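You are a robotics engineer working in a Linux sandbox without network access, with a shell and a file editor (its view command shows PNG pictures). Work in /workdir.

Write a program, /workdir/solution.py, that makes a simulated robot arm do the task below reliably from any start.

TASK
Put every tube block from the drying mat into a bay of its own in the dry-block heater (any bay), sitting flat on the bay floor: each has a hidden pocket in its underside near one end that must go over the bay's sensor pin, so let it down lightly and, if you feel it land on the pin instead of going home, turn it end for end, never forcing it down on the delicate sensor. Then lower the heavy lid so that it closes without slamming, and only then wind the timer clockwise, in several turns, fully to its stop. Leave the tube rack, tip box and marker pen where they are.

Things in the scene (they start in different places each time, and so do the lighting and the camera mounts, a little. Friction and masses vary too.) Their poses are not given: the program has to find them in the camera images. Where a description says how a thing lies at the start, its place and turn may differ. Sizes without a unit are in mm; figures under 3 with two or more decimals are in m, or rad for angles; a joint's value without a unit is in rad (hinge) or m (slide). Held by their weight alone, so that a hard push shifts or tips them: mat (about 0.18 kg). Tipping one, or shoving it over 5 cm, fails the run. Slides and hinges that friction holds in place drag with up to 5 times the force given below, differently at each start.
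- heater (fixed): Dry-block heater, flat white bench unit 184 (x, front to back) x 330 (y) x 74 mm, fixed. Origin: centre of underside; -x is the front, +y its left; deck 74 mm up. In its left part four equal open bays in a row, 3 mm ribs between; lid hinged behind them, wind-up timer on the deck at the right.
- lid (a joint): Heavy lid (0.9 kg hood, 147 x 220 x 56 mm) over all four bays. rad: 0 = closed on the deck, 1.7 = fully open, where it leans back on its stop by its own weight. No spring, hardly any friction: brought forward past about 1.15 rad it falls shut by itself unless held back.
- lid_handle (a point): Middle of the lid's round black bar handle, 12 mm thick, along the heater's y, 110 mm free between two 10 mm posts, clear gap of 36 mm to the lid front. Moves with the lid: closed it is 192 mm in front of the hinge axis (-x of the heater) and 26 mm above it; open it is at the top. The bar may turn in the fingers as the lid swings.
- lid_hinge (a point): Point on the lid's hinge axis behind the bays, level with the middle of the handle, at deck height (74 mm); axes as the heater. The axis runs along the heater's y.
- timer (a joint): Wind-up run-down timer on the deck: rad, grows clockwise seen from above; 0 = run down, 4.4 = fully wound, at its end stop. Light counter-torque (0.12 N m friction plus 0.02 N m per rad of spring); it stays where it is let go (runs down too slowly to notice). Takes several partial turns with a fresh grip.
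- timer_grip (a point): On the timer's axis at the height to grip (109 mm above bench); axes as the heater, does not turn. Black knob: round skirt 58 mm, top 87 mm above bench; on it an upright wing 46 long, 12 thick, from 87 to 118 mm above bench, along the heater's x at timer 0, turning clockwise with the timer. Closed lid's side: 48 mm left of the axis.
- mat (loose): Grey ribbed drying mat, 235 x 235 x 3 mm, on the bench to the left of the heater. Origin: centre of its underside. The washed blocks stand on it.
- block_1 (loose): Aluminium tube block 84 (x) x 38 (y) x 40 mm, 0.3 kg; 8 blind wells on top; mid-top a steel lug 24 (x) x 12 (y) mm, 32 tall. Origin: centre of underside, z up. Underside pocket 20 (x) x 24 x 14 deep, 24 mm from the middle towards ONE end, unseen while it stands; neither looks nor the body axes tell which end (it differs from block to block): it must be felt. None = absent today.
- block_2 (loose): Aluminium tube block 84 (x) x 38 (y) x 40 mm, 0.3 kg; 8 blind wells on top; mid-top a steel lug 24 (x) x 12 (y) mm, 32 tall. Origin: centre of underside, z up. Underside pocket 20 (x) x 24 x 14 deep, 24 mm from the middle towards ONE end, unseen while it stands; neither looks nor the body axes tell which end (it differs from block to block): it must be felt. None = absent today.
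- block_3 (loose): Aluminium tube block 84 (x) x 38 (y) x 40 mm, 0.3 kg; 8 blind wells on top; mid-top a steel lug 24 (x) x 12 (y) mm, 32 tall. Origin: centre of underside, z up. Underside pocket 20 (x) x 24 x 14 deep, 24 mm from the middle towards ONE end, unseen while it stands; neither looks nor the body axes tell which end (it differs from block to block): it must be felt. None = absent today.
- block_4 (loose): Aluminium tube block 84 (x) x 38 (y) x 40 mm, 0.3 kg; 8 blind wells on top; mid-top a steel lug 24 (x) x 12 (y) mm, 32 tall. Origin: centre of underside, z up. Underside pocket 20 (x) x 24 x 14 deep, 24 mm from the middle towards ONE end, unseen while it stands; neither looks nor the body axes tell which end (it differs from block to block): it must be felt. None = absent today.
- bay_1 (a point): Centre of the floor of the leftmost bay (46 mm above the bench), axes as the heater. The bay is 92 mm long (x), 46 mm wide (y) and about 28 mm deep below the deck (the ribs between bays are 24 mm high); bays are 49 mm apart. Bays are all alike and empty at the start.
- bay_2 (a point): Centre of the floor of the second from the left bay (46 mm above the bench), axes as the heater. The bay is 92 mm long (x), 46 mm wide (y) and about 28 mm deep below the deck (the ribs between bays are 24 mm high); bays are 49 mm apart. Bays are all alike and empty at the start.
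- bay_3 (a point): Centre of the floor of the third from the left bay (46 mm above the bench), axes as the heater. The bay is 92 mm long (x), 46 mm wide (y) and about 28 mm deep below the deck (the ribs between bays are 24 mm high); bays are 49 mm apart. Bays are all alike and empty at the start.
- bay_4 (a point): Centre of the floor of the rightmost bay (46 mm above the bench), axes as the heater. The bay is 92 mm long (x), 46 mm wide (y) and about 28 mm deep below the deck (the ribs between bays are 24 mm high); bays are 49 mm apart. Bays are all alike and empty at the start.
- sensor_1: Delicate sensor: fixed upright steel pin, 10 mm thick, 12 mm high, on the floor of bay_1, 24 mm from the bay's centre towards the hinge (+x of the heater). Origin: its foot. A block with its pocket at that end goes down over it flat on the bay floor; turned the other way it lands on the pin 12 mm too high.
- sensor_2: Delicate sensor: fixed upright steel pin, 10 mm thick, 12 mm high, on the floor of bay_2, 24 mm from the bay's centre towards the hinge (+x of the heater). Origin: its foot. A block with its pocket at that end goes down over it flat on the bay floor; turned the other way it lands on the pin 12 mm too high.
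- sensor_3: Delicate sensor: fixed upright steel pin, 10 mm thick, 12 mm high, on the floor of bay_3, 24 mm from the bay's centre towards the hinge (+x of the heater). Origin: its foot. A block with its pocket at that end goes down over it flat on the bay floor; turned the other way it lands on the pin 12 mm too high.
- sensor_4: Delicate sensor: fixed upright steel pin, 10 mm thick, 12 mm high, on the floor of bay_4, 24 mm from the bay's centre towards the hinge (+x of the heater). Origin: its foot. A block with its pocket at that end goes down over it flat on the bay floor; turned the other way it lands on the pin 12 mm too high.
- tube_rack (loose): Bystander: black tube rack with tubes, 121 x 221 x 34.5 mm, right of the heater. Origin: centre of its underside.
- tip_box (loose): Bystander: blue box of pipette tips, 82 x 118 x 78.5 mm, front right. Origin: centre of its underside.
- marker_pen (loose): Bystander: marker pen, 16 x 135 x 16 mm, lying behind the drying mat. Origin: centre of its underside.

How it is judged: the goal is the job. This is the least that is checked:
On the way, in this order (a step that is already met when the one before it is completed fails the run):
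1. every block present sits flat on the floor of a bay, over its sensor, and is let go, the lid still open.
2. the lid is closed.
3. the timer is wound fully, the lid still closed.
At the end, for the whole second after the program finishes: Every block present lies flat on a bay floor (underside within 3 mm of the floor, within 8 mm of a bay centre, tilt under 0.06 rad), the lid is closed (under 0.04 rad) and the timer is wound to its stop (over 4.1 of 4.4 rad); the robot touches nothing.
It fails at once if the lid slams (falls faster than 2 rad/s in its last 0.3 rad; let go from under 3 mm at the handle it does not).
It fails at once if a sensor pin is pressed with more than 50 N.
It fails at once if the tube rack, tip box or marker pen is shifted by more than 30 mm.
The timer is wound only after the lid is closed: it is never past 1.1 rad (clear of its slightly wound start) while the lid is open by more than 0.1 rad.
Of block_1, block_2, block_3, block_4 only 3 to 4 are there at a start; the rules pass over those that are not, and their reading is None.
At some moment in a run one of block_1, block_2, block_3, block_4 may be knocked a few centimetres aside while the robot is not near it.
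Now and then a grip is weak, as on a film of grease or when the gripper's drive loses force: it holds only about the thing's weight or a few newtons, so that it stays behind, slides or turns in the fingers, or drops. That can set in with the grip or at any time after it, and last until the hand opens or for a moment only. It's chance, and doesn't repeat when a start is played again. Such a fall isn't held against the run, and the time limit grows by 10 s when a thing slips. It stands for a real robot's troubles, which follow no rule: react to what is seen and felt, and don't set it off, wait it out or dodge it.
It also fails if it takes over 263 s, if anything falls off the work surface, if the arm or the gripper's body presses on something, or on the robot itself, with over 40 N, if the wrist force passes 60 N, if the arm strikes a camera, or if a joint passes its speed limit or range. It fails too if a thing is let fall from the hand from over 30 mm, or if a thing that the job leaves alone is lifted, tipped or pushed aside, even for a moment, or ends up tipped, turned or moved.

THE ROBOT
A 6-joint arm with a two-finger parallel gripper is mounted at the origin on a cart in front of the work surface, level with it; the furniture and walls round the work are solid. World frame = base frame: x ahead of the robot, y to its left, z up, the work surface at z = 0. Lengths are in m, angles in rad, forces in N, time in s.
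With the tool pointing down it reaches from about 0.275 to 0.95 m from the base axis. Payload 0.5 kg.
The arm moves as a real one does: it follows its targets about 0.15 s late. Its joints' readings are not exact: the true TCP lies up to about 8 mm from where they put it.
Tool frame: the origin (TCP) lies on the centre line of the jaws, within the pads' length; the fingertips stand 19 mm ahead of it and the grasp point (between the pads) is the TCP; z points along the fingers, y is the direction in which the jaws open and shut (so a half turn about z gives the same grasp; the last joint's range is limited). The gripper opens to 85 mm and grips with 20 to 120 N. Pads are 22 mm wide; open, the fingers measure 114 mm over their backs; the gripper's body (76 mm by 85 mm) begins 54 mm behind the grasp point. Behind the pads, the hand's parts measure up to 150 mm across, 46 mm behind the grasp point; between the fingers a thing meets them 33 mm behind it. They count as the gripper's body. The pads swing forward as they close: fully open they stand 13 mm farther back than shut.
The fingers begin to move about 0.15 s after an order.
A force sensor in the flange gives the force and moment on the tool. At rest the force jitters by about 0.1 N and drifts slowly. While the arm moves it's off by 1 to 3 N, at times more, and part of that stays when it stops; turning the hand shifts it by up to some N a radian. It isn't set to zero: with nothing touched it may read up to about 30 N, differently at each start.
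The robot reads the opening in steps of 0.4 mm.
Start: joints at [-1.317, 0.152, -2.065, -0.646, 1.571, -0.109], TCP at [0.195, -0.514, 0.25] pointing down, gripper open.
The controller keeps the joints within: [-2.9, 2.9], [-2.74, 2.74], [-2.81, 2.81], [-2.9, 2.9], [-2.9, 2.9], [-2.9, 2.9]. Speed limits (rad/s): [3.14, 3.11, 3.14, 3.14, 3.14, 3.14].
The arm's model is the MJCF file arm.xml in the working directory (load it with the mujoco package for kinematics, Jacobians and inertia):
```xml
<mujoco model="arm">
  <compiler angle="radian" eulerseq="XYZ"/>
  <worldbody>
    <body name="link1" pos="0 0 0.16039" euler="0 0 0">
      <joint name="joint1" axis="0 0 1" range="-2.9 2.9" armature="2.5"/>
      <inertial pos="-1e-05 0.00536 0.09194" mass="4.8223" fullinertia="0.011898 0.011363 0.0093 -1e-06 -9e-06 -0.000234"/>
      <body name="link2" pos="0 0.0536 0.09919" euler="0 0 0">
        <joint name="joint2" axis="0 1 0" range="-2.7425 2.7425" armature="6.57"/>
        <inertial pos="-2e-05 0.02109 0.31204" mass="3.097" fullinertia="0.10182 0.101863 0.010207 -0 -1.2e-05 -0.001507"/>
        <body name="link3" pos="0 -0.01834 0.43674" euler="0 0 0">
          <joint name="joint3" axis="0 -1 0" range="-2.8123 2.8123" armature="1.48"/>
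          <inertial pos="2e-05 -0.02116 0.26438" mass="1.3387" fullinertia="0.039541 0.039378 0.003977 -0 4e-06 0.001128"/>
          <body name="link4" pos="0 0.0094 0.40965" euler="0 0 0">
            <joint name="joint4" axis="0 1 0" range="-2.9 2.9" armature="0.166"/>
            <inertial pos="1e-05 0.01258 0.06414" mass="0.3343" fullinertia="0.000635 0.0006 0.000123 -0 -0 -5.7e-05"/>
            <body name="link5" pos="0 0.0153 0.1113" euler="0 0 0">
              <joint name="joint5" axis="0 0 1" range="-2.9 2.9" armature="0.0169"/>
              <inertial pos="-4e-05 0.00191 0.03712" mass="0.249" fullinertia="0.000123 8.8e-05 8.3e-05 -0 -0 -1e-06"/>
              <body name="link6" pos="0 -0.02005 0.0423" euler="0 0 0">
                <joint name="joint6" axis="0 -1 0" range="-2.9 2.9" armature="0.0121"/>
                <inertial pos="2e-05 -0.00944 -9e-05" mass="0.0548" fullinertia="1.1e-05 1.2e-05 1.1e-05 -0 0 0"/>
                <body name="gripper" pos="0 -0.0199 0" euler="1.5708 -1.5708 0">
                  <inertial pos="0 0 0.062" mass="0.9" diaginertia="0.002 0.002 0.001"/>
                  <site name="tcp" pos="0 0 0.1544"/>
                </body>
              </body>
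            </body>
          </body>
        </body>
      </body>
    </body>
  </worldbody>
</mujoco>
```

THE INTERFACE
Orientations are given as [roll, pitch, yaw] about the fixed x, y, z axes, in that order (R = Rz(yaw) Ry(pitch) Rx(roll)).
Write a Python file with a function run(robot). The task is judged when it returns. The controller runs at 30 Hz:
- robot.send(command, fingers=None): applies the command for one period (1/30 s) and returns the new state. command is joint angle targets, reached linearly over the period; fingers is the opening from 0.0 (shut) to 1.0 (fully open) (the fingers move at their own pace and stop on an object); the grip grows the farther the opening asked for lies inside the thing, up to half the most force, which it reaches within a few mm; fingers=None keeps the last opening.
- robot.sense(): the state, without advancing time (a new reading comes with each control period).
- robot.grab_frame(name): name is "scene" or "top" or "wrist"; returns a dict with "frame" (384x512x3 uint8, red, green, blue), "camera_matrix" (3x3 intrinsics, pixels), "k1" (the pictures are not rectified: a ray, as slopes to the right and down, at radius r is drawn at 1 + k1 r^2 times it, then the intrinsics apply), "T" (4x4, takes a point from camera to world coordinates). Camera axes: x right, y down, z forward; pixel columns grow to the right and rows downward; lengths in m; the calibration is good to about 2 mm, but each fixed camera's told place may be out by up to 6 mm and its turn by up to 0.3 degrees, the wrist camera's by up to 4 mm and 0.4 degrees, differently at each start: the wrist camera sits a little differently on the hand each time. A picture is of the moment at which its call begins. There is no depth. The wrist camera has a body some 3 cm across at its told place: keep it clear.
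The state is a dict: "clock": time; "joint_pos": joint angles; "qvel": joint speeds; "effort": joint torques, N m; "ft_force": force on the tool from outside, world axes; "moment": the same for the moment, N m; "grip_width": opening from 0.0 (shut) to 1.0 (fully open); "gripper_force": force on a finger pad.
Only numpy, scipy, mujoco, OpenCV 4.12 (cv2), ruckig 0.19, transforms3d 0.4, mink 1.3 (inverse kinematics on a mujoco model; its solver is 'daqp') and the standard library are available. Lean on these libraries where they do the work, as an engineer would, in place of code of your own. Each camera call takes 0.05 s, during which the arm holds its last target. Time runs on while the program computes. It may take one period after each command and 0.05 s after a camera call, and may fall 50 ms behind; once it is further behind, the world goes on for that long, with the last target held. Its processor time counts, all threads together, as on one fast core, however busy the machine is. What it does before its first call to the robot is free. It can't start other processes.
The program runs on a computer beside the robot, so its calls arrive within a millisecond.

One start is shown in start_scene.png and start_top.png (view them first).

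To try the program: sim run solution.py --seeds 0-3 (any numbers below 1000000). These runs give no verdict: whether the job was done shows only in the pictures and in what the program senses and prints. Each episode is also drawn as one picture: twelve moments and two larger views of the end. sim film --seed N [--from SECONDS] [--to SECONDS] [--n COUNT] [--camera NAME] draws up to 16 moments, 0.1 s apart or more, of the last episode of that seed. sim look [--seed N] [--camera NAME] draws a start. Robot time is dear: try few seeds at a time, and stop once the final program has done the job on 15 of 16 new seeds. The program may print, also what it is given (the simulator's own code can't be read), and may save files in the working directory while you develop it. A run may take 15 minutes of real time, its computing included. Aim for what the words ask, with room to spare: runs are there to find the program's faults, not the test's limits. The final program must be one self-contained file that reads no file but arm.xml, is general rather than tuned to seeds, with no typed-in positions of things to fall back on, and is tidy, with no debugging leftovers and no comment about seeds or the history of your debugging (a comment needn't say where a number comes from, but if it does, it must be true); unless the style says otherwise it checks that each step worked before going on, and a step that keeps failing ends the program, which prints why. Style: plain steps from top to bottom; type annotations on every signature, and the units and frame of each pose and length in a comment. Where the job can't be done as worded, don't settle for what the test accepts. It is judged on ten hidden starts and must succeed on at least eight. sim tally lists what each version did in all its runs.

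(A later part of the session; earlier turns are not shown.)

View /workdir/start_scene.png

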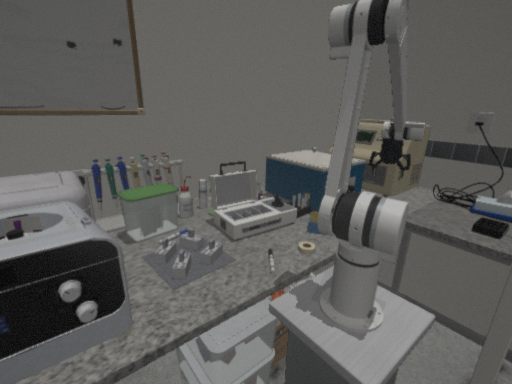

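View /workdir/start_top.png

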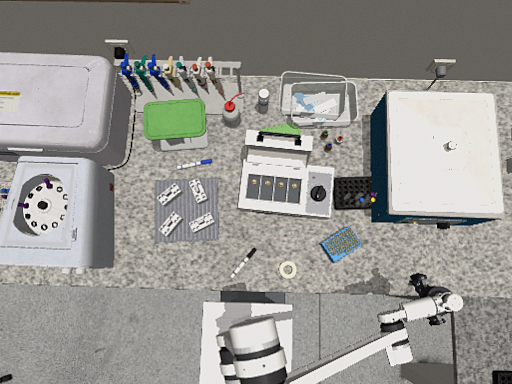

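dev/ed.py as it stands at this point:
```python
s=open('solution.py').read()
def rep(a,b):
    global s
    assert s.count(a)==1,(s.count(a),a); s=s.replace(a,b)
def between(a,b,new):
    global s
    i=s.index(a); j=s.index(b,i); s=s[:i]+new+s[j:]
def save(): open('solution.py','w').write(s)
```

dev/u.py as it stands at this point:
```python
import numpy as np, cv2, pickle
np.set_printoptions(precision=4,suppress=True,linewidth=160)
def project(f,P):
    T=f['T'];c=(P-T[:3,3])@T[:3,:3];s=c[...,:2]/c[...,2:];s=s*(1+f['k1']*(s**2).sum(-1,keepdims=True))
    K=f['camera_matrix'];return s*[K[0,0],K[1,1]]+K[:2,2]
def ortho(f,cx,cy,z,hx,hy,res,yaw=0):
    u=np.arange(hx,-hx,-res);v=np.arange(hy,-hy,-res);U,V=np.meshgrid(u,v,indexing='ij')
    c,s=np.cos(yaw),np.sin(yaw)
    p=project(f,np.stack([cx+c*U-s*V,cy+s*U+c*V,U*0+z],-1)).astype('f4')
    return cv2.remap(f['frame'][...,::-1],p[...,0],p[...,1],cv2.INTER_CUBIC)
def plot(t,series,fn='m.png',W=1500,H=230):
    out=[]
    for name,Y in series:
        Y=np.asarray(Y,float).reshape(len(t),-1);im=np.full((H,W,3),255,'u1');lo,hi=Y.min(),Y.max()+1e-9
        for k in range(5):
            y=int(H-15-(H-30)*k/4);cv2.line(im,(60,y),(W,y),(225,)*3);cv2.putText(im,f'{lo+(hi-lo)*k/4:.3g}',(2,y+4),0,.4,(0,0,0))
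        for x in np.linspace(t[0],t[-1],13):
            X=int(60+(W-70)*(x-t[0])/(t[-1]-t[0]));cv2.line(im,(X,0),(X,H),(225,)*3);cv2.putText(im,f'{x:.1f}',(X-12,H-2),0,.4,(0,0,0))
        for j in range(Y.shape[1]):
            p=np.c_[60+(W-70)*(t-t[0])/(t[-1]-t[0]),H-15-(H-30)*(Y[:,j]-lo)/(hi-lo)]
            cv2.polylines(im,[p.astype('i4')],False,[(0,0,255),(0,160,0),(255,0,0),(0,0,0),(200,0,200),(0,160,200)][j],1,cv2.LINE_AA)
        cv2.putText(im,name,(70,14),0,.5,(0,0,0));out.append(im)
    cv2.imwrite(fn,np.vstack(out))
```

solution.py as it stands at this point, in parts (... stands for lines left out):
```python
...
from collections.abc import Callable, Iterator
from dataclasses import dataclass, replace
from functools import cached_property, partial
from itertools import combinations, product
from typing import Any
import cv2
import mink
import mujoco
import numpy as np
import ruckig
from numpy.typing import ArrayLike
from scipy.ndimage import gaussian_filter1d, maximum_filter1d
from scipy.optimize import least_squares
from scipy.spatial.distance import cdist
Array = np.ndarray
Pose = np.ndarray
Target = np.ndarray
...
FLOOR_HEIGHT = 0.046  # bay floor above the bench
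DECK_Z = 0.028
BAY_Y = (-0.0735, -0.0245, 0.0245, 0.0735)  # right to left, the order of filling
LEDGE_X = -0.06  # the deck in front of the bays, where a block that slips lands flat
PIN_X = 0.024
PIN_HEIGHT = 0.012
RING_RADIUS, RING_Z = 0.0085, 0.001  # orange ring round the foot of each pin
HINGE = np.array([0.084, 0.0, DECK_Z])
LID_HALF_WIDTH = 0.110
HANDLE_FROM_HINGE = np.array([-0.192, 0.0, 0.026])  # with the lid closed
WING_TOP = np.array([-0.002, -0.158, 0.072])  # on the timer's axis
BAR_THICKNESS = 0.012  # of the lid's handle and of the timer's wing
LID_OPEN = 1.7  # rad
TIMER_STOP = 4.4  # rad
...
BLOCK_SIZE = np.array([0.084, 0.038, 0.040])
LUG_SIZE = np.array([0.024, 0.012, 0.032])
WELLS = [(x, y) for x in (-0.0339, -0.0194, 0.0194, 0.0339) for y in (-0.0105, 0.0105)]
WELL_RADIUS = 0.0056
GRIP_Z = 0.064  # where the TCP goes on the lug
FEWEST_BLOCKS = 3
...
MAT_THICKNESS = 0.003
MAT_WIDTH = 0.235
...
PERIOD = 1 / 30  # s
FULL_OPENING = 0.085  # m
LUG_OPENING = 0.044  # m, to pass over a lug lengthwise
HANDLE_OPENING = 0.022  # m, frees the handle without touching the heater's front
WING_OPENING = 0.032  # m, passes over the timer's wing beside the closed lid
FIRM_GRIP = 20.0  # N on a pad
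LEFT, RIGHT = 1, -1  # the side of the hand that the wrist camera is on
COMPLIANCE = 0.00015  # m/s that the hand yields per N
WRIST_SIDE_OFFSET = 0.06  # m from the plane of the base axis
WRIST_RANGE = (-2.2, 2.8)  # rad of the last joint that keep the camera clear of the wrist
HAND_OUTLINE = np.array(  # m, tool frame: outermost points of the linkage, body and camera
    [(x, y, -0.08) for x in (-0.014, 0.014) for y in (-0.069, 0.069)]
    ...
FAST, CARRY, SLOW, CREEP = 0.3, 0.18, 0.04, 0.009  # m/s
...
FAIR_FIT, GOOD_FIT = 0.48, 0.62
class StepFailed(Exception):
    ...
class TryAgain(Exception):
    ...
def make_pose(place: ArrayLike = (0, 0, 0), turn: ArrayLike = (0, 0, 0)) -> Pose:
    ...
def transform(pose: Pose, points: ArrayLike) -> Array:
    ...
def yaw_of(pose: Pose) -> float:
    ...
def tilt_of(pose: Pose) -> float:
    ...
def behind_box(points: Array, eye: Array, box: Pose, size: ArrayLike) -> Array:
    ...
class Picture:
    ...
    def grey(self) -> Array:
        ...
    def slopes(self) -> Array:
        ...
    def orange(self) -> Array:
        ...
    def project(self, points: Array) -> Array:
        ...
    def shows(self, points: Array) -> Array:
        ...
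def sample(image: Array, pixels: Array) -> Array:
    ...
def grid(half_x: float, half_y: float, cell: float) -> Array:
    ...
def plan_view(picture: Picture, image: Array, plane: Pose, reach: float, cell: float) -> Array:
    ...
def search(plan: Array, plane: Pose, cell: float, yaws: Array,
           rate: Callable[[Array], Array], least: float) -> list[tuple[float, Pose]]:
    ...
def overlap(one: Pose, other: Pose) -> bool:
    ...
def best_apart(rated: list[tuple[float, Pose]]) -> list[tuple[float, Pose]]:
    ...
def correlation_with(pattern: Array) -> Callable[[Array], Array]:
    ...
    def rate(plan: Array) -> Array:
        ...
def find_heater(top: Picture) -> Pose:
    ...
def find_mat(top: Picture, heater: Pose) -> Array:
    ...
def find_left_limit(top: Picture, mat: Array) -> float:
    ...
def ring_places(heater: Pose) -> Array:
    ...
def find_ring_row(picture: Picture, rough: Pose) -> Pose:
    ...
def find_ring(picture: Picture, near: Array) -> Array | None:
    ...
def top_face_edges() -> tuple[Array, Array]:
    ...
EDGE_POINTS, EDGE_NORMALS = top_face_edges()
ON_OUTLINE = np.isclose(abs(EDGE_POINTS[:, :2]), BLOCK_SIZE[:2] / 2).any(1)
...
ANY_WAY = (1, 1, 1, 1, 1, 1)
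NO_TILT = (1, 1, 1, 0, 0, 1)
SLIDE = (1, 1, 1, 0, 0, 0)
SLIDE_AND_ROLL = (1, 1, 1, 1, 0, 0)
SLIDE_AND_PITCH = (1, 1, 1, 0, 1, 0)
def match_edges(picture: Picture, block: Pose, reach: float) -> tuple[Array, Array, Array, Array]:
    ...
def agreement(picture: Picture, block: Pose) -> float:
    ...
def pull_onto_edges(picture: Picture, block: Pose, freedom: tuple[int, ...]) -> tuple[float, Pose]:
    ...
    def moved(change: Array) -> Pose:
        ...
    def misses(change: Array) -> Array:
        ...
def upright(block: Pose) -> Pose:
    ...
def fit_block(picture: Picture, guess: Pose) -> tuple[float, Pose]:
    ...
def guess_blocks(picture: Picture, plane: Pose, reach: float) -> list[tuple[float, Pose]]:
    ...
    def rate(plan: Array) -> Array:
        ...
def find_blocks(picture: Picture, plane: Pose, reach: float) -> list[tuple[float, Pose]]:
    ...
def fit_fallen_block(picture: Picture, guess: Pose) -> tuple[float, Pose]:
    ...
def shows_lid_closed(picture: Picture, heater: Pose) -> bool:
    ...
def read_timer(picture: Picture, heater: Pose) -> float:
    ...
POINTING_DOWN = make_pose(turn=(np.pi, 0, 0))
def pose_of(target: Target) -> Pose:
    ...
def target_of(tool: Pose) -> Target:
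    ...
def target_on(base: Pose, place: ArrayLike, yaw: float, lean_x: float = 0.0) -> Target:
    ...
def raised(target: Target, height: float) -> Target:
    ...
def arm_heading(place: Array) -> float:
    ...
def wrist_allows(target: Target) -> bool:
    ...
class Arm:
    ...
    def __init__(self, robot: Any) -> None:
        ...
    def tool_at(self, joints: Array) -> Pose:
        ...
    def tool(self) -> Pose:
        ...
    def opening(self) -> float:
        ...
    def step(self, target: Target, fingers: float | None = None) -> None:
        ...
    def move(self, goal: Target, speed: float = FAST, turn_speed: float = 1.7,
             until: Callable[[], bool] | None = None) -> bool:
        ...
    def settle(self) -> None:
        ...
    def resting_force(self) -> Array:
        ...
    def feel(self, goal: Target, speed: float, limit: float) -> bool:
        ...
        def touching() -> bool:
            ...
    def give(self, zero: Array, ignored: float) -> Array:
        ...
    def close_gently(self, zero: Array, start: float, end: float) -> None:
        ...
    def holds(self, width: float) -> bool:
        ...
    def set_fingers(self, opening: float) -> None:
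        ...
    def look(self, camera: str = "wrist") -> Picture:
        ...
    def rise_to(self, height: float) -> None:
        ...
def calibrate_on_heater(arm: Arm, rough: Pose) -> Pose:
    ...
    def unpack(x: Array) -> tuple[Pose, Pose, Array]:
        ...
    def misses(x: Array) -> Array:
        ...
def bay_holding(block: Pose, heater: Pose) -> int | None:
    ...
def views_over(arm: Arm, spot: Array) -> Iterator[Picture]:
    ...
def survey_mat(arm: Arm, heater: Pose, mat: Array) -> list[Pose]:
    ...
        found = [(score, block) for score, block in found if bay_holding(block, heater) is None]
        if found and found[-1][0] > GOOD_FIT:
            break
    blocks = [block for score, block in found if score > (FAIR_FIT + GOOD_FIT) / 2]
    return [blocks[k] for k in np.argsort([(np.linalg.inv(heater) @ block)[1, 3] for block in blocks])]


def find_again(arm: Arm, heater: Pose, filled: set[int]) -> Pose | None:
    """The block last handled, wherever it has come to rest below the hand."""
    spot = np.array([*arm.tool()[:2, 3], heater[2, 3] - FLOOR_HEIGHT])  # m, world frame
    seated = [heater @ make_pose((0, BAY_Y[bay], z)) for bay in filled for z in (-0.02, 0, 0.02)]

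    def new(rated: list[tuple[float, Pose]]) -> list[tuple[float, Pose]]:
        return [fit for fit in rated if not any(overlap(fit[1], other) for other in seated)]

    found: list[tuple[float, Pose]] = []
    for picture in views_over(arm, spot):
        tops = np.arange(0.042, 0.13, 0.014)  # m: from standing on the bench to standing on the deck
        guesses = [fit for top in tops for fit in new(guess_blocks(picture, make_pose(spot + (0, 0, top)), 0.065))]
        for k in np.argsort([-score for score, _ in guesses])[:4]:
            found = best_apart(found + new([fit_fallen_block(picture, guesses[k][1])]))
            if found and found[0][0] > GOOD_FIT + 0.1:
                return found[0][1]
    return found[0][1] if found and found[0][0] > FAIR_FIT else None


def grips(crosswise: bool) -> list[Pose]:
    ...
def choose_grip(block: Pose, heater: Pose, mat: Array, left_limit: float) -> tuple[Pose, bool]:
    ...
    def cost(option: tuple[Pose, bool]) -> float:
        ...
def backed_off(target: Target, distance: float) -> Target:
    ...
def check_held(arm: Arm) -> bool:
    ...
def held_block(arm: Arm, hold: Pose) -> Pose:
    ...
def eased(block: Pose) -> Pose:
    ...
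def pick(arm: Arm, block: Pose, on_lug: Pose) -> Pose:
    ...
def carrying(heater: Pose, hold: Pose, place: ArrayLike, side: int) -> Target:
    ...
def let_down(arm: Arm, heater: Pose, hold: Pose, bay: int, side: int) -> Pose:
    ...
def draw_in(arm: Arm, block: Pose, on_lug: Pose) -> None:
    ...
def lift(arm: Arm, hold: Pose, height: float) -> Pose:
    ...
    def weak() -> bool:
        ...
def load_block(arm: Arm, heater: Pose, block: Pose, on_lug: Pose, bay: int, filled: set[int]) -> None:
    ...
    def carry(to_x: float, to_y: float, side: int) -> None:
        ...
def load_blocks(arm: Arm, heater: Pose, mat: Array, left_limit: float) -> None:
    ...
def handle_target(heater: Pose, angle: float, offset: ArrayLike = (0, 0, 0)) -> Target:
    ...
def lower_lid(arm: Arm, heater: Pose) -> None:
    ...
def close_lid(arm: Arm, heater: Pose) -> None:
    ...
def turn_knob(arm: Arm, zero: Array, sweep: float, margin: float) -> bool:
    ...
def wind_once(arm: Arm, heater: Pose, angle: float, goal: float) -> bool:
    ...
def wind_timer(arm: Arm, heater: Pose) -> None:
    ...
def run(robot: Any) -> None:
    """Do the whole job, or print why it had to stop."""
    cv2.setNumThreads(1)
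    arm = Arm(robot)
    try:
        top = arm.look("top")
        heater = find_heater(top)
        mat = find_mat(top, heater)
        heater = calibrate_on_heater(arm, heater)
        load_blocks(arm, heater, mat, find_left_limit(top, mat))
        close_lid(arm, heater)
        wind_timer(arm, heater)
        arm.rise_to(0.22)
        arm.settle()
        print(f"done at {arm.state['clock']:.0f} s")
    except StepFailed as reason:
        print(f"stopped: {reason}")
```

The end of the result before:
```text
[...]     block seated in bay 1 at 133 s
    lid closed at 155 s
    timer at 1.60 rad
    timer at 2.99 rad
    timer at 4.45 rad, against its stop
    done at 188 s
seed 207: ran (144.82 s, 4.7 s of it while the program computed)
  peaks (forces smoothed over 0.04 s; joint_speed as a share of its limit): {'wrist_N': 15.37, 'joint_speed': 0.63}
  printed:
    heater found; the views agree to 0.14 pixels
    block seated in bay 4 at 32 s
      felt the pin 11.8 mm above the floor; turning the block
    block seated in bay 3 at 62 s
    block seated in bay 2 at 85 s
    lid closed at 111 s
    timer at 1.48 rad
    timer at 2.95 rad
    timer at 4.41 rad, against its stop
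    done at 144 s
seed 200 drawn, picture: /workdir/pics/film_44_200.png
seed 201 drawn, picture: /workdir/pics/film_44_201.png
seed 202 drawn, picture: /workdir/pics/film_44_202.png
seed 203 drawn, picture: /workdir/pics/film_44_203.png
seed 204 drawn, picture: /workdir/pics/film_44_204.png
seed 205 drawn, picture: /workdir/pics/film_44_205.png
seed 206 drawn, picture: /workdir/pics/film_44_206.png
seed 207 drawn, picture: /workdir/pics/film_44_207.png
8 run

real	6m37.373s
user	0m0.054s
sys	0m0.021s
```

```bash
cd /workdir; sim run solution.py --seeds 208-215 | tee f2.txt | grep -v "views agree\|felt the pin\|timer at [123]"
```

```text
seed 208: ran (163.69 s, 4.97 s of it while the program computed)
  peaks (forces smoothed over 0.04 s; joint_speed as a share of its limit): {'wrist_N': 19.65, 'joint_speed': 0.61}
  printed:
    block seated in bay 4 at 42 s
    block seated in bay 3 at 72 s
    block seated in bay 2 at 103 s
    lid closed at 131 s
    timer at 4.40 rad, against its stop
    done at 162 s
seed 209: ran (181.11 s, 4.74 s of it while the program computed)
  peaks (forces smoothed over 0.04 s; joint_speed as a share of its limit): {'wrist_N': 20.27, 'joint_speed': 0.63}
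  printed:
    block seated in bay 4 at 42 s
    block seated in bay 3 at 65 s
    block seated in bay 2 at 95 s
    block seated in bay 1 at 125 s
    lid closed at 148 s
    timer at 4.42 rad, against its stop
    done at 180 s
seed 210: ran (163.92 s, 4.18 s of it while the program computed)
  peaks (forces smoothed over 0.04 s; joint_speed as a share of its limit): {'wrist_N': 22.07, 'joint_speed': 0.6}
  printed:
    block seated in bay 4 at 34 s
    block seated in bay 3 at 56 s
    block seated in bay 2 at 86 s
    block seated in bay 1 at 108 s
    lid closed at 130 s
    timer at 4.45 rad, against its stop
    done at 163 s
seed 211: ran (146.7 s, 5.45 s of it while the program computed)
  peaks (forces smoothed over 0.04 s; joint_speed as a share of its limit): {'wrist_N': 18.21, 'joint_speed': 0.62}
  printed:
    block seated in bay 4 at 33 s
    block seated in bay 3 at 63 s
    block seated in bay 2 at 85 s
    lid closed at 114 s
    timer at 4.38 rad, against its stop
    done at 145 s
seed 212: ran (166.99 s, 5.64 s of it while the program computed)
  peaks (forces smoothed over 0.04 s; joint_speed as a share of its limit): {'wrist_N': 23.15, 'joint_speed': 0.63}
  printed:
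    block seated in bay 4 at 43 s
    block seated in bay 3 at 74 s
    block seated in bay 2 at 105 s
    lid closed at 134 s
    timer at 4.44 rad, against its stop
    done at 166 s
seed 213: ran (140.66 s, 5.22 s of it while the program computed)
  peaks (forces smoothed over 0.04 s; joint_speed as a share of its limit): {'wrist_N': 18.86, 'joint_speed': 0.61}
  printed:
    block seated in bay 4 at 32 s
    block seated in bay 3 at 55 s
    block seated in bay 2 at 78 s
    lid closed at 107 s
    timer at 4.40 rad, against its stop
    done at 139 s
seed 214: ran (165.98 s, 6.03 s of it while the program computed)
  peaks (forces smoothed over 0.04 s; joint_speed as a share of its limit): {'wrist_N': 17.84, 'joint_speed': 0.64}
  printed:
      the block has shifted 5 mm in the fingers
    block seated in bay 4 at 41 s
      the grip went weak at 52 s; looking again
    block seated in bay 3 at 74 s
    block seated in bay 2 at 104 s
    lid closed at 133 s
    timer at 4.42 rad, against its stop
    done at 165 s
seed 215: ran (161.65 s, 6.32 s of it while the program computed)
  peaks (forces smoothed over 0.04 s; joint_speed as a share of its limit): {'wrist_N': 21.17, 'joint_speed': 0.61}
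  printed:
    block seated in bay 4 at 34 s
      the grip went weak at 45 s; looking again
    block seated in bay 3 at 69 s
    block seated in bay 2 at 99 s
    lid closed at 129 s
    timer at 4.43 rad, against its stop
    done at 160 s
seed 208 drawn, picture: /workdir/pics/film_52_208.png
seed 209 drawn, picture: /workdir/pics/film_52_209.png
seed 210 drawn, picture: /workdir/pics/film_52_210.png
seed 211 drawn, picture: /workdir/pics/film_52_211.png
seed 212 drawn, picture: /workdir/pics/film_52_212.png
seed 213 drawn, picture: /workdir/pics/film_52_213.png
seed 214 drawn, picture: /workdir/pics/film_52_214.png
seed 215 drawn, picture: /workdir/pics/film_52_215.png
8 run
```

```bash
cd /workdir; python - <<'E'
import re,subprocess,glob,cv2,numpy as np
txt=open('f1.txt').read()+open('f2.txt').read();A=[];B=[]
for m in re.finditer(r'seed (\d+): ran(.*?)done at',txt,re.S):
    s=m[1];t=int(re.search(r'lid closed at (\d+)',m[2])[1]);last=int(re.findall(r'bay \d at (\d+)',m[2])[-1])
    o=subprocess.run(f'sim film --seed {s} --from {t-18.6} --to {t-18.5} --n 1 --camera wrist',shell=True,capture_output=True,text=True).stdout
    im=cv2.imread(o.split()[-1]);A.append(cv2.putText(cv2.resize(im,(440,330)),s,(5,40),0,.7,(0,255,255)))
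    e=cv2.imread(glob.glob(f'pics/film_*_{s}.png')[0]);B.append(cv2.putText(cv2.resize(e[790:1010,700:1080],(475,275)),s,(5,20),0,.7,(0,0,255)))
print(im.shape)
for n,I in(('m.png',A),('m2.png',B)):cv2.imwrite(n,np.vstack([np.hstack(I[i:i+4]) for i in range(0,16,4)]))
print(txt.count('seated'),txt.count('felt the pin'))
E
sim tally | tail -8; md5sum solution.py
```

View /workdir/m.png

View /workdir/m2.png

```text
(450, 1200, 3)
55 29
version 8, dev/cur.py: 4 runs, on seeds 4-7; peak wrist force 39 N, highest fall 0 mm, largest shift of a thing to be left alone 0 mm
version 9, dev/cur.py: 1 runs, on seeds 8; peak wrist force 20 N, highest fall 51 mm, largest shift of a thing to be left alone 0 mm
version 10, solution.py: 4 runs, on seeds 100-103; peak wrist force 40 N, highest fall 0 mm, largest shift of a thing to be left alone 0 mm
version 11, dev/cur.py: 1 runs, on seeds 100; peak wrist force 23 N, highest fall 0 mm, largest shift of a thing to be left alone 0 mm
version 12, dev/cur.py: 1 runs, on seeds 100; peak wrist force 39 N, highest fall 0 mm, largest shift of a thing to be left alone 0 mm
version 13, dev/cur.py: 2 runs, on seeds 2,100; peak wrist force 32 N, highest fall 0 mm, largest shift of a thing to be left alone 0 mm
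version 14, dev/cur.py: 2 runs, on seeds 2,100; peak wrist force 19 N, highest fall 0 mm, largest shift of a thing to be left alone 0 mm
version 15, solution.py as it stands: 16 runs, on seeds 200-215; peak wrist force 26 N, highest fall 57 mm, largest shift of a thing to be left alone 0 mm
012d3c3ddbfb6bdb5e7ec3081d8a49e2  solution.py
```

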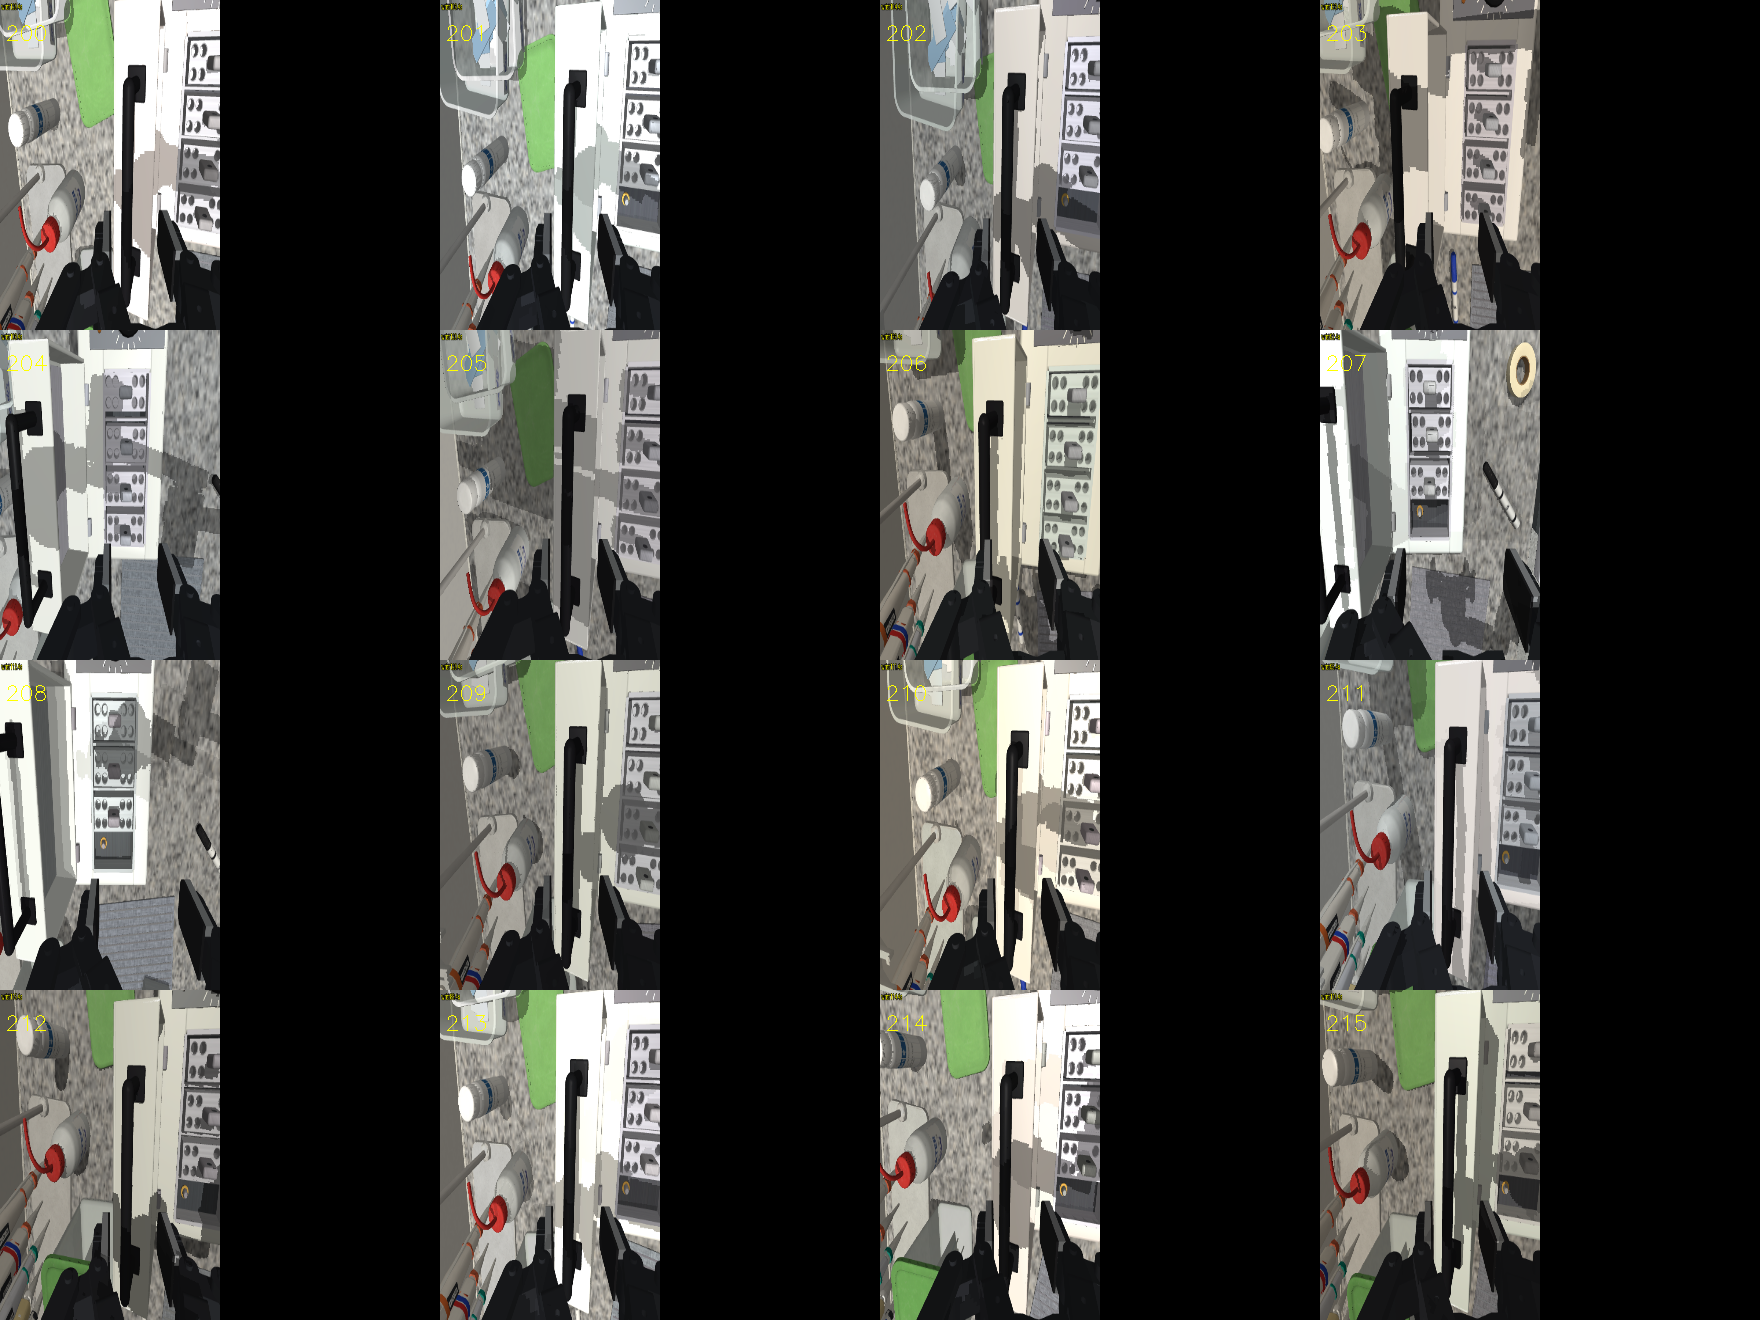

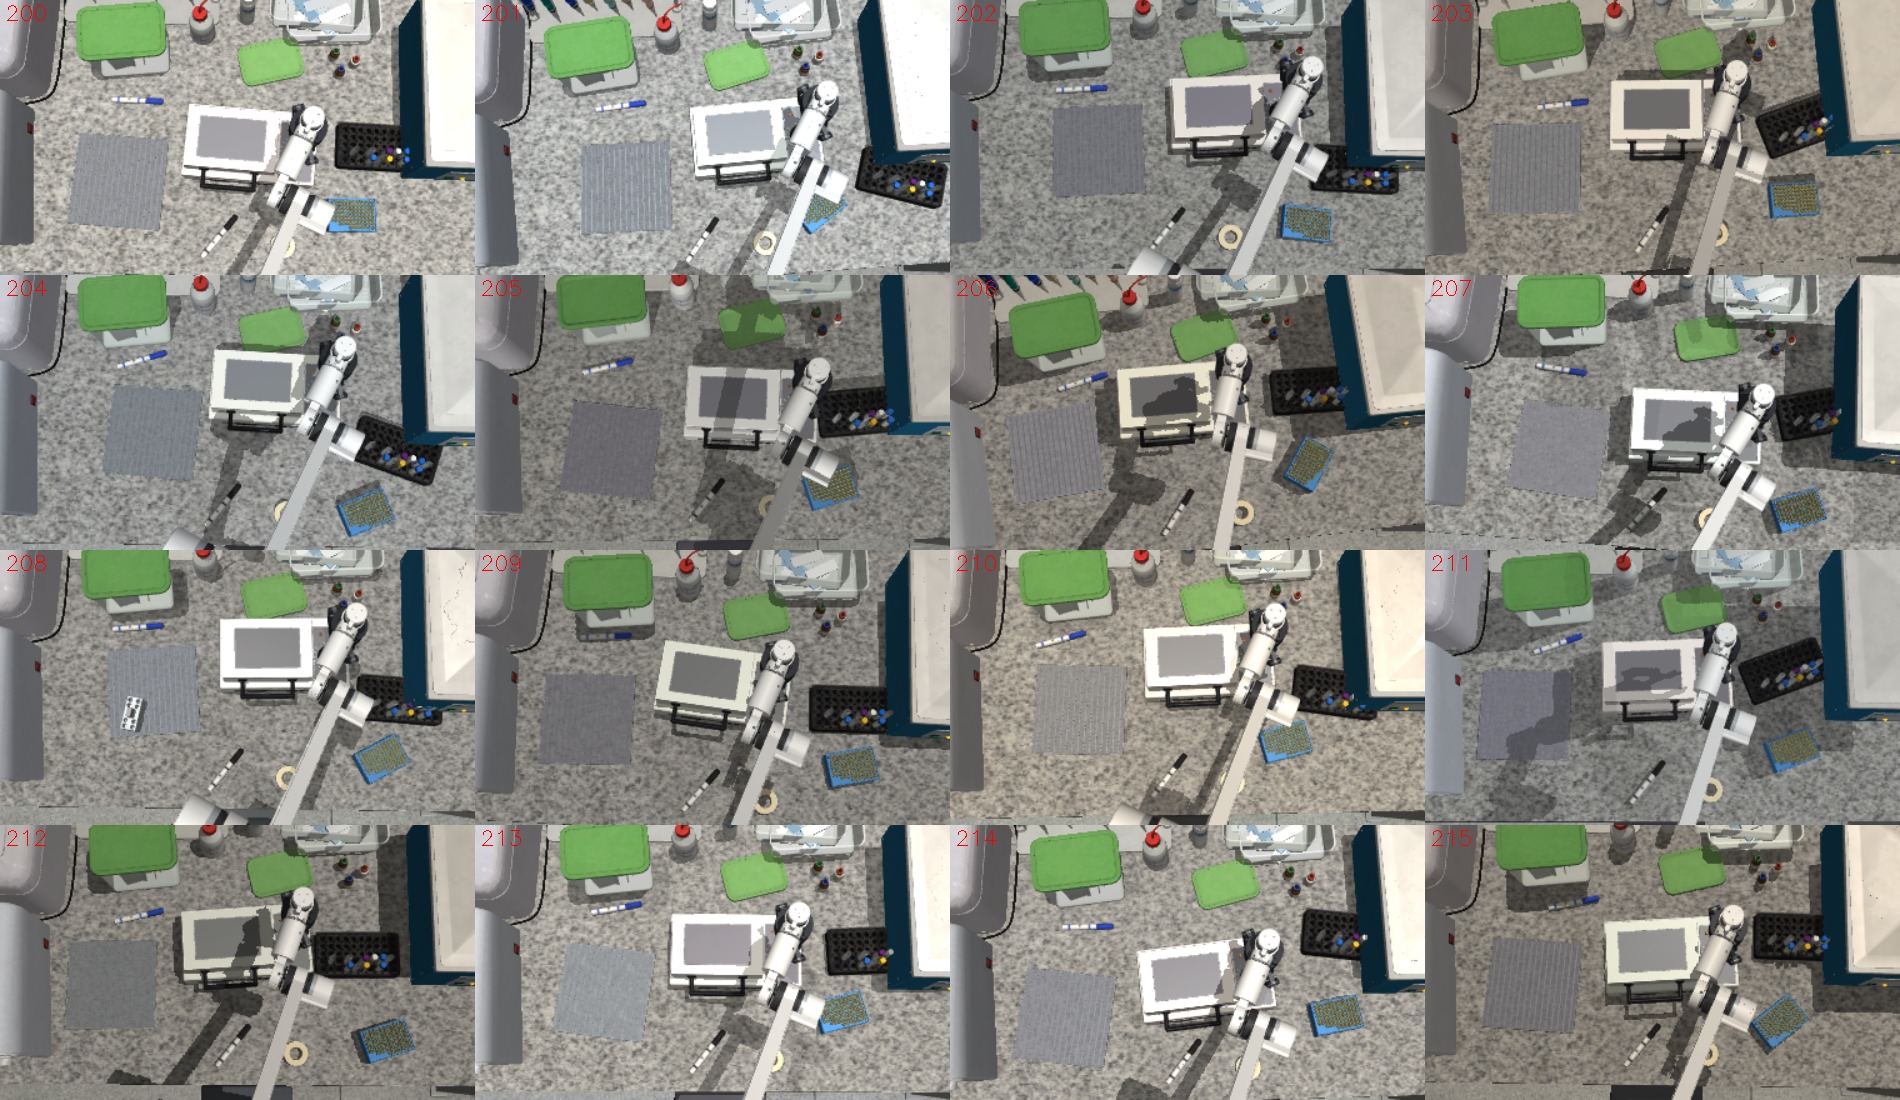

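```bash
cd /workdir; python - <<'E'
import subprocess,cv2,numpy as np
I=[]
for s,t,c in((208,0.2,'top'),(208,14.6,'wrist'),(208,46,'wrist'),(208,76.5,'wrist'),(208,107,'wrist'),(208,109.7,'wrist'),(203,109.2,'scene'),(203,110.5,'wrist'),(203,114,'wrist')):
    o=subprocess.run(f'sim film --seed {s} --from {t} --to {t+.1} --n 1 --camera {c}',shell=True,capture_output=True,text=True).stdout
    I.append(cv2.imread(o.split()[-1])[:,:600])
cv2.imwrite('m.png',np.vstack([np.hstack(I[i:i+3]) for i in (0,3,6)]))
E
```

View /workdir/m.png

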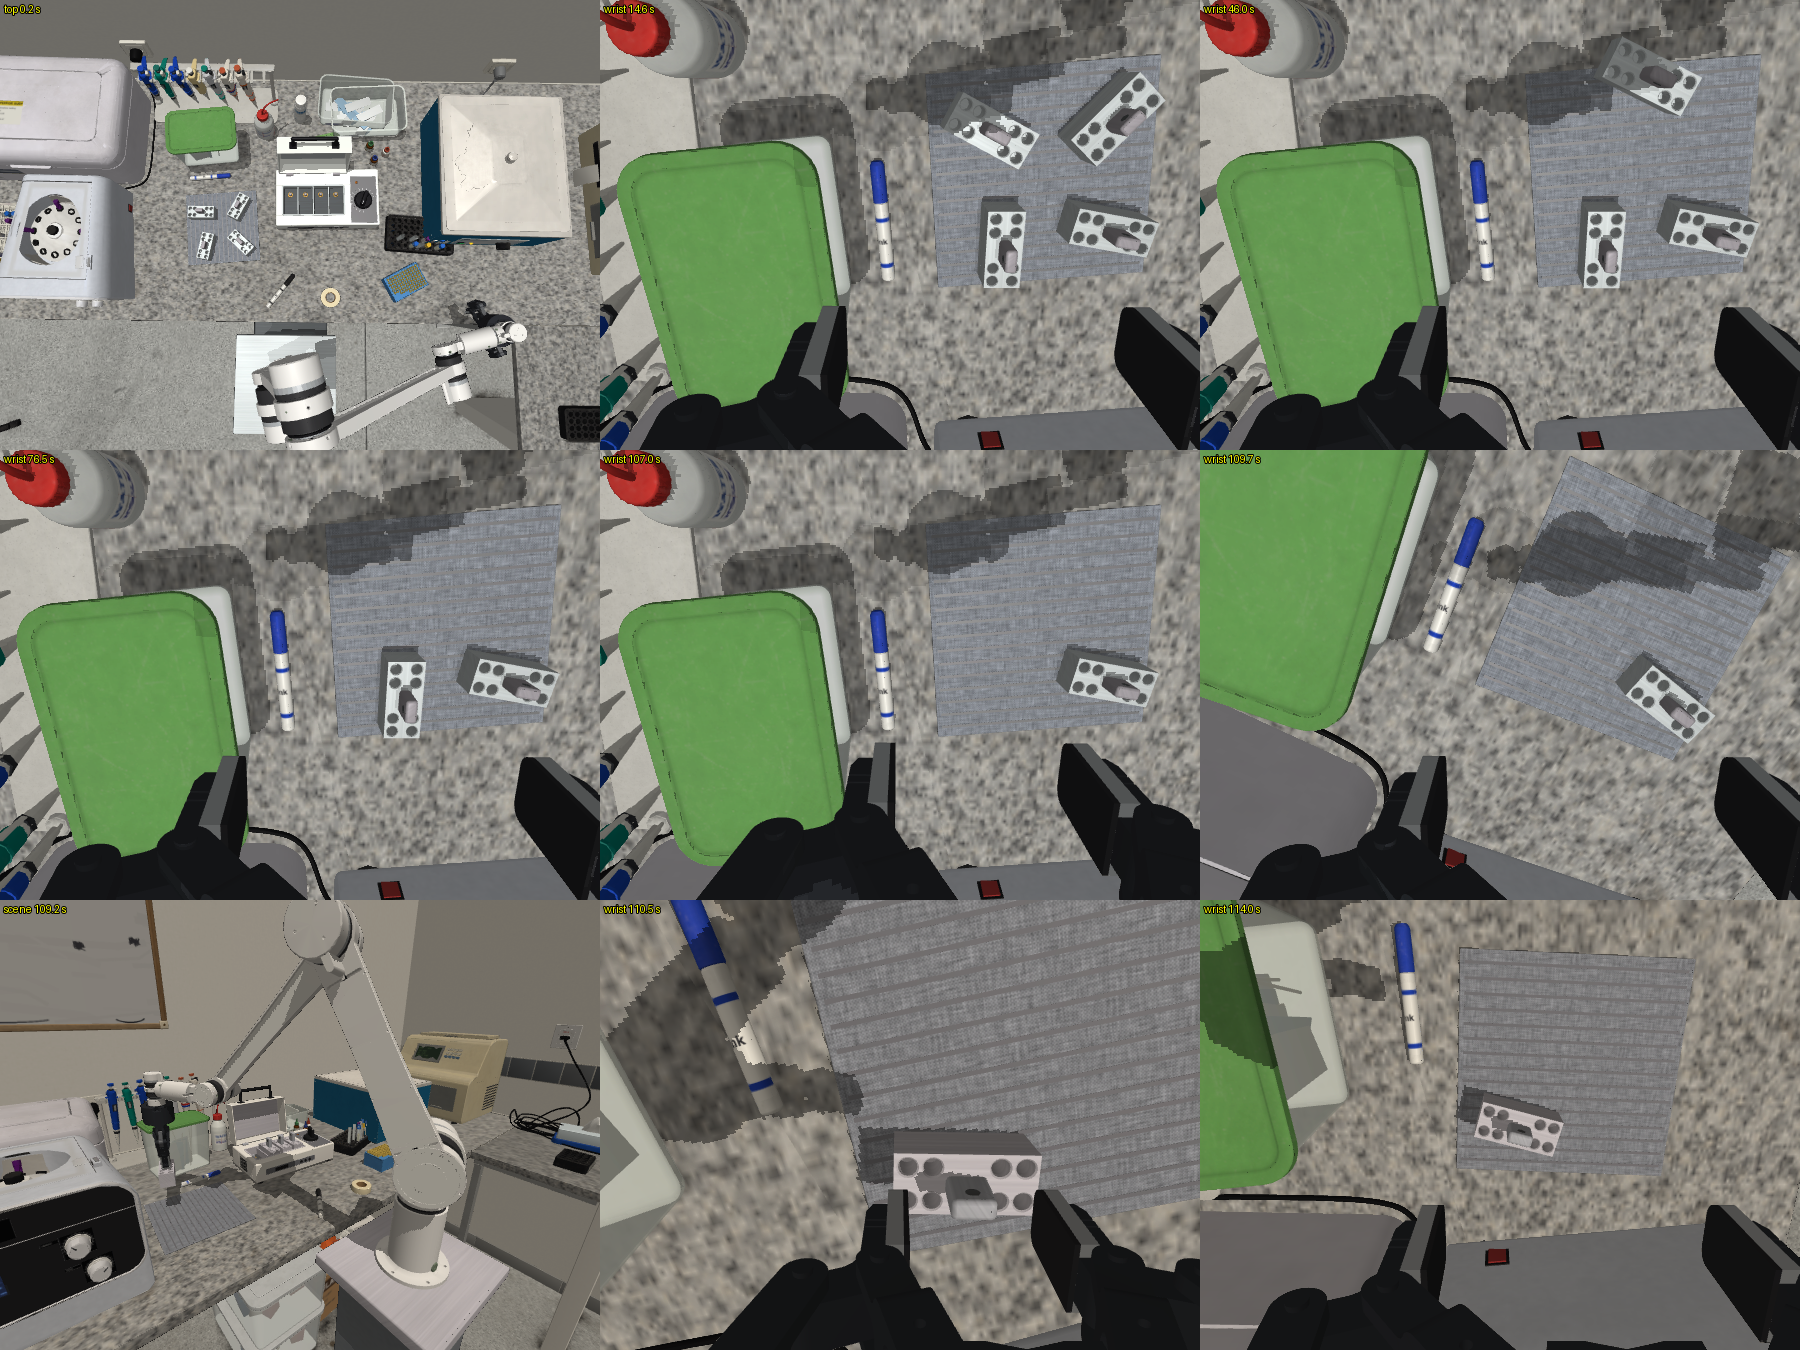

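```bash
cd /workdir; cp solution.py dev/before_centring.py; python - <<'E'
import sys;sys.path.insert(0,'dev')
from ed import *
rep("def find_again",'''def confirm_mat(arm: Arm, heater: Pose, mat: Array) -> Array:
    """The mat's middle (m, world frame), moved onto the blocks if the top camera was misled by clutter."""
    places: list[Array] = []  # m, world frame
    for _ in range(4):
        places += [block[:3, 3] for block in survey_mat(arm, heater, mat)]
        if not places:
            break
        middle = (np.min(places, 0) + np.max(places, 0)) / 2
        if np.linalg.norm((middle - mat)[:2]) < 0.045:
            return mat
        print("  the blocks stand off the middle of the view; centring on them")
        mat = middle
    raise StepFailed("the wrist camera cannot find the group of blocks on the mat")


def find_again''')
rep("        load_blocks(arm, heater, mat, find_left","        mat = confirm_mat(arm, heater, mat)\n        load_blocks(arm, heater, mat, find_left")
save()
E
python - <<'E'
import sys,glob;sys.path[:0]=['dev','.']
import u,pickle
from solution import *
for fn in sorted(glob.glob('data/r_*')):
    L,P,F,H=pickle.load(open(fn,'rb'))
    if len(P)<10:continue
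    top=Picture(**P[0][1]);m=find_mat(top,find_heater(top))
    pl=[b[:3,3] for s,b in find_blocks(Picture(**P[6][1]),make_pose((m[0],m[1],H[2,3]-.003)),.18) if s>.55]
    print(fn,len(pl),'blocks; off centre mm',round(1e3*np.linalg.norm(((np.min(pl,0)+np.max(pl,0))/2-m)[:2])))
E
awk 'length>120' solution.py; diff dev/before_centring.py solution.py | grep -c '^[<>]'; sim run solution.py --seeds 208 | tee o.txt; cp $(grep -o '/workdir/pics/film[^ ]*' o.txt) m.png; sim tally | tail -2; grep -n -i "seed\|debug\|pickle\|open(" solution.py
```

View /workdir/m.png

```text
data/r_10584.pkl 4 blocks; off centre mm 9
data/r_10755.pkl 4 blocks; off centre mm 7
data/r_19600.pkl 4 blocks; off centre mm 13
data/r_25411.pkl 3 blocks; off centre mm 5
data/r_41857.pkl 3 blocks; off centre mm 2
data/r_52188.pkl 4 blocks; off centre mm 4
data/r_67839.pkl 4 blocks; off centre mm 14
16
seed 208: ran (193.1 s, 6.12 s of it while the program computed)
  peaks (forces smoothed over 0.04 s; joint_speed as a share of its limit): {'wrist_N': 19.52, 'joint_speed': 0.63}
  printed:
    heater found; the views agree to 0.12 pixels
      the blocks stand off the middle of the view; centring on them
      felt the pin 12.1 mm above the floor; turning the block
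    block seated in bay 4 at 46 s
      felt the pin 12.4 mm above the floor; turning the block
    block seated in bay 3 at 76 s
      felt the pin 12.3 mm above the floor; turning the block
    block seated in bay 2 at 106 s
      felt the pin 12.1 mm above the floor; turning the block
    block seated in bay 1 at 137 s
    lid closed at 160 s
    timer at 1.72 rad
    timer at 3.06 rad
    timer at 4.40 rad, against its stop
    done at 192 s
seed 208 drawn, picture: /workdir/pics/film_53_208.png
1 run
version 15, solution.py: 16 runs, on seeds 200-215; peak wrist force 26 N, highest fall 57 mm, largest shift of a thing to be left alone 0 mm
version 16, solution.py as it stands: 1 runs, on seeds 208; peak wrist force 20 N, highest fall 0 mm, largest shift of a thing to be left alone 0 mm
```

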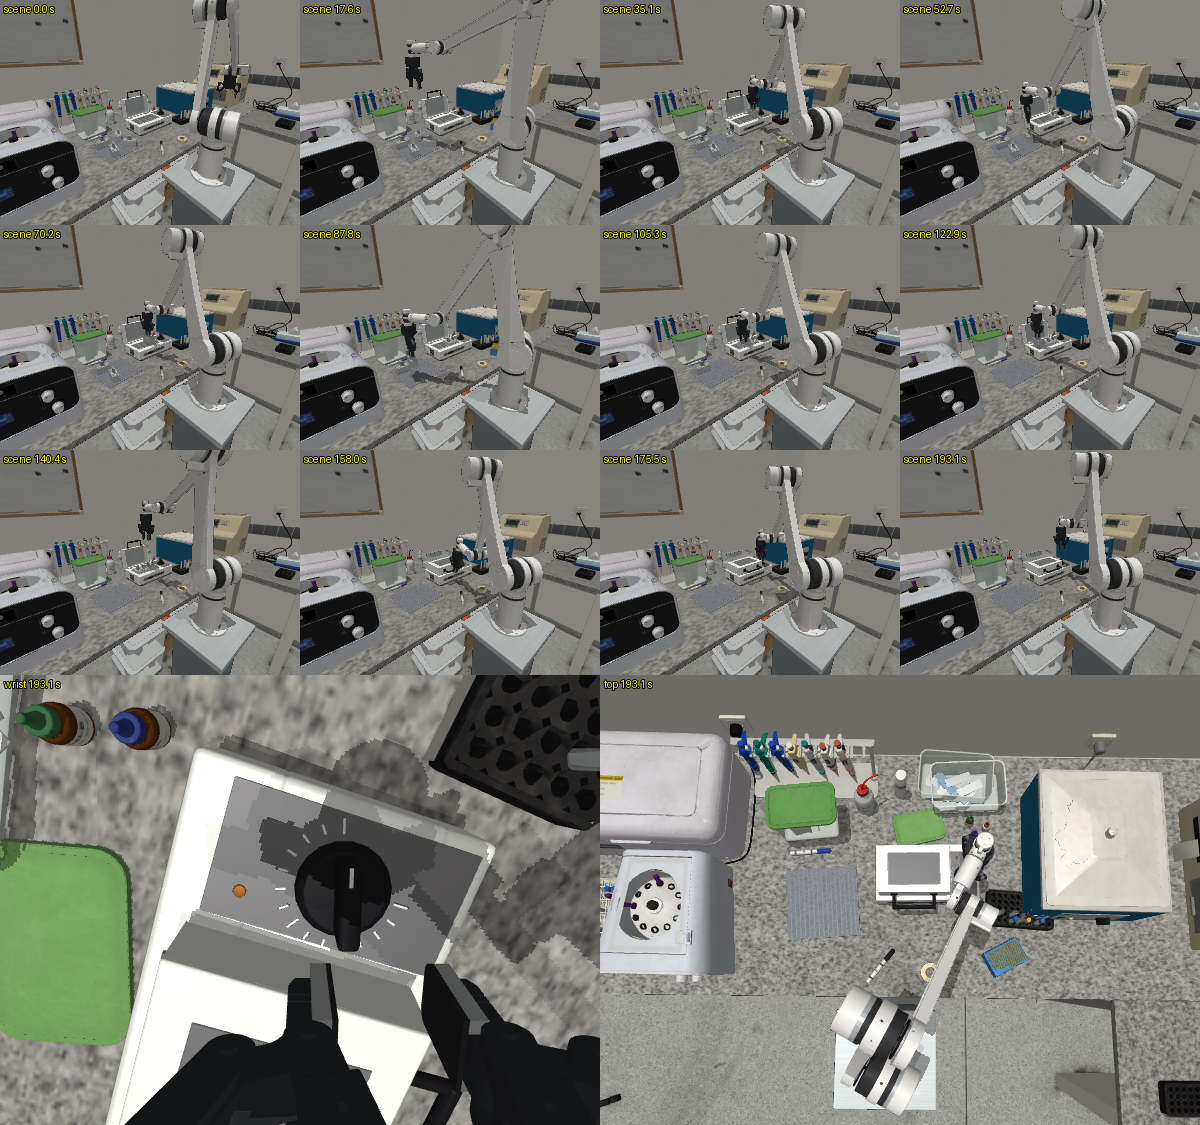

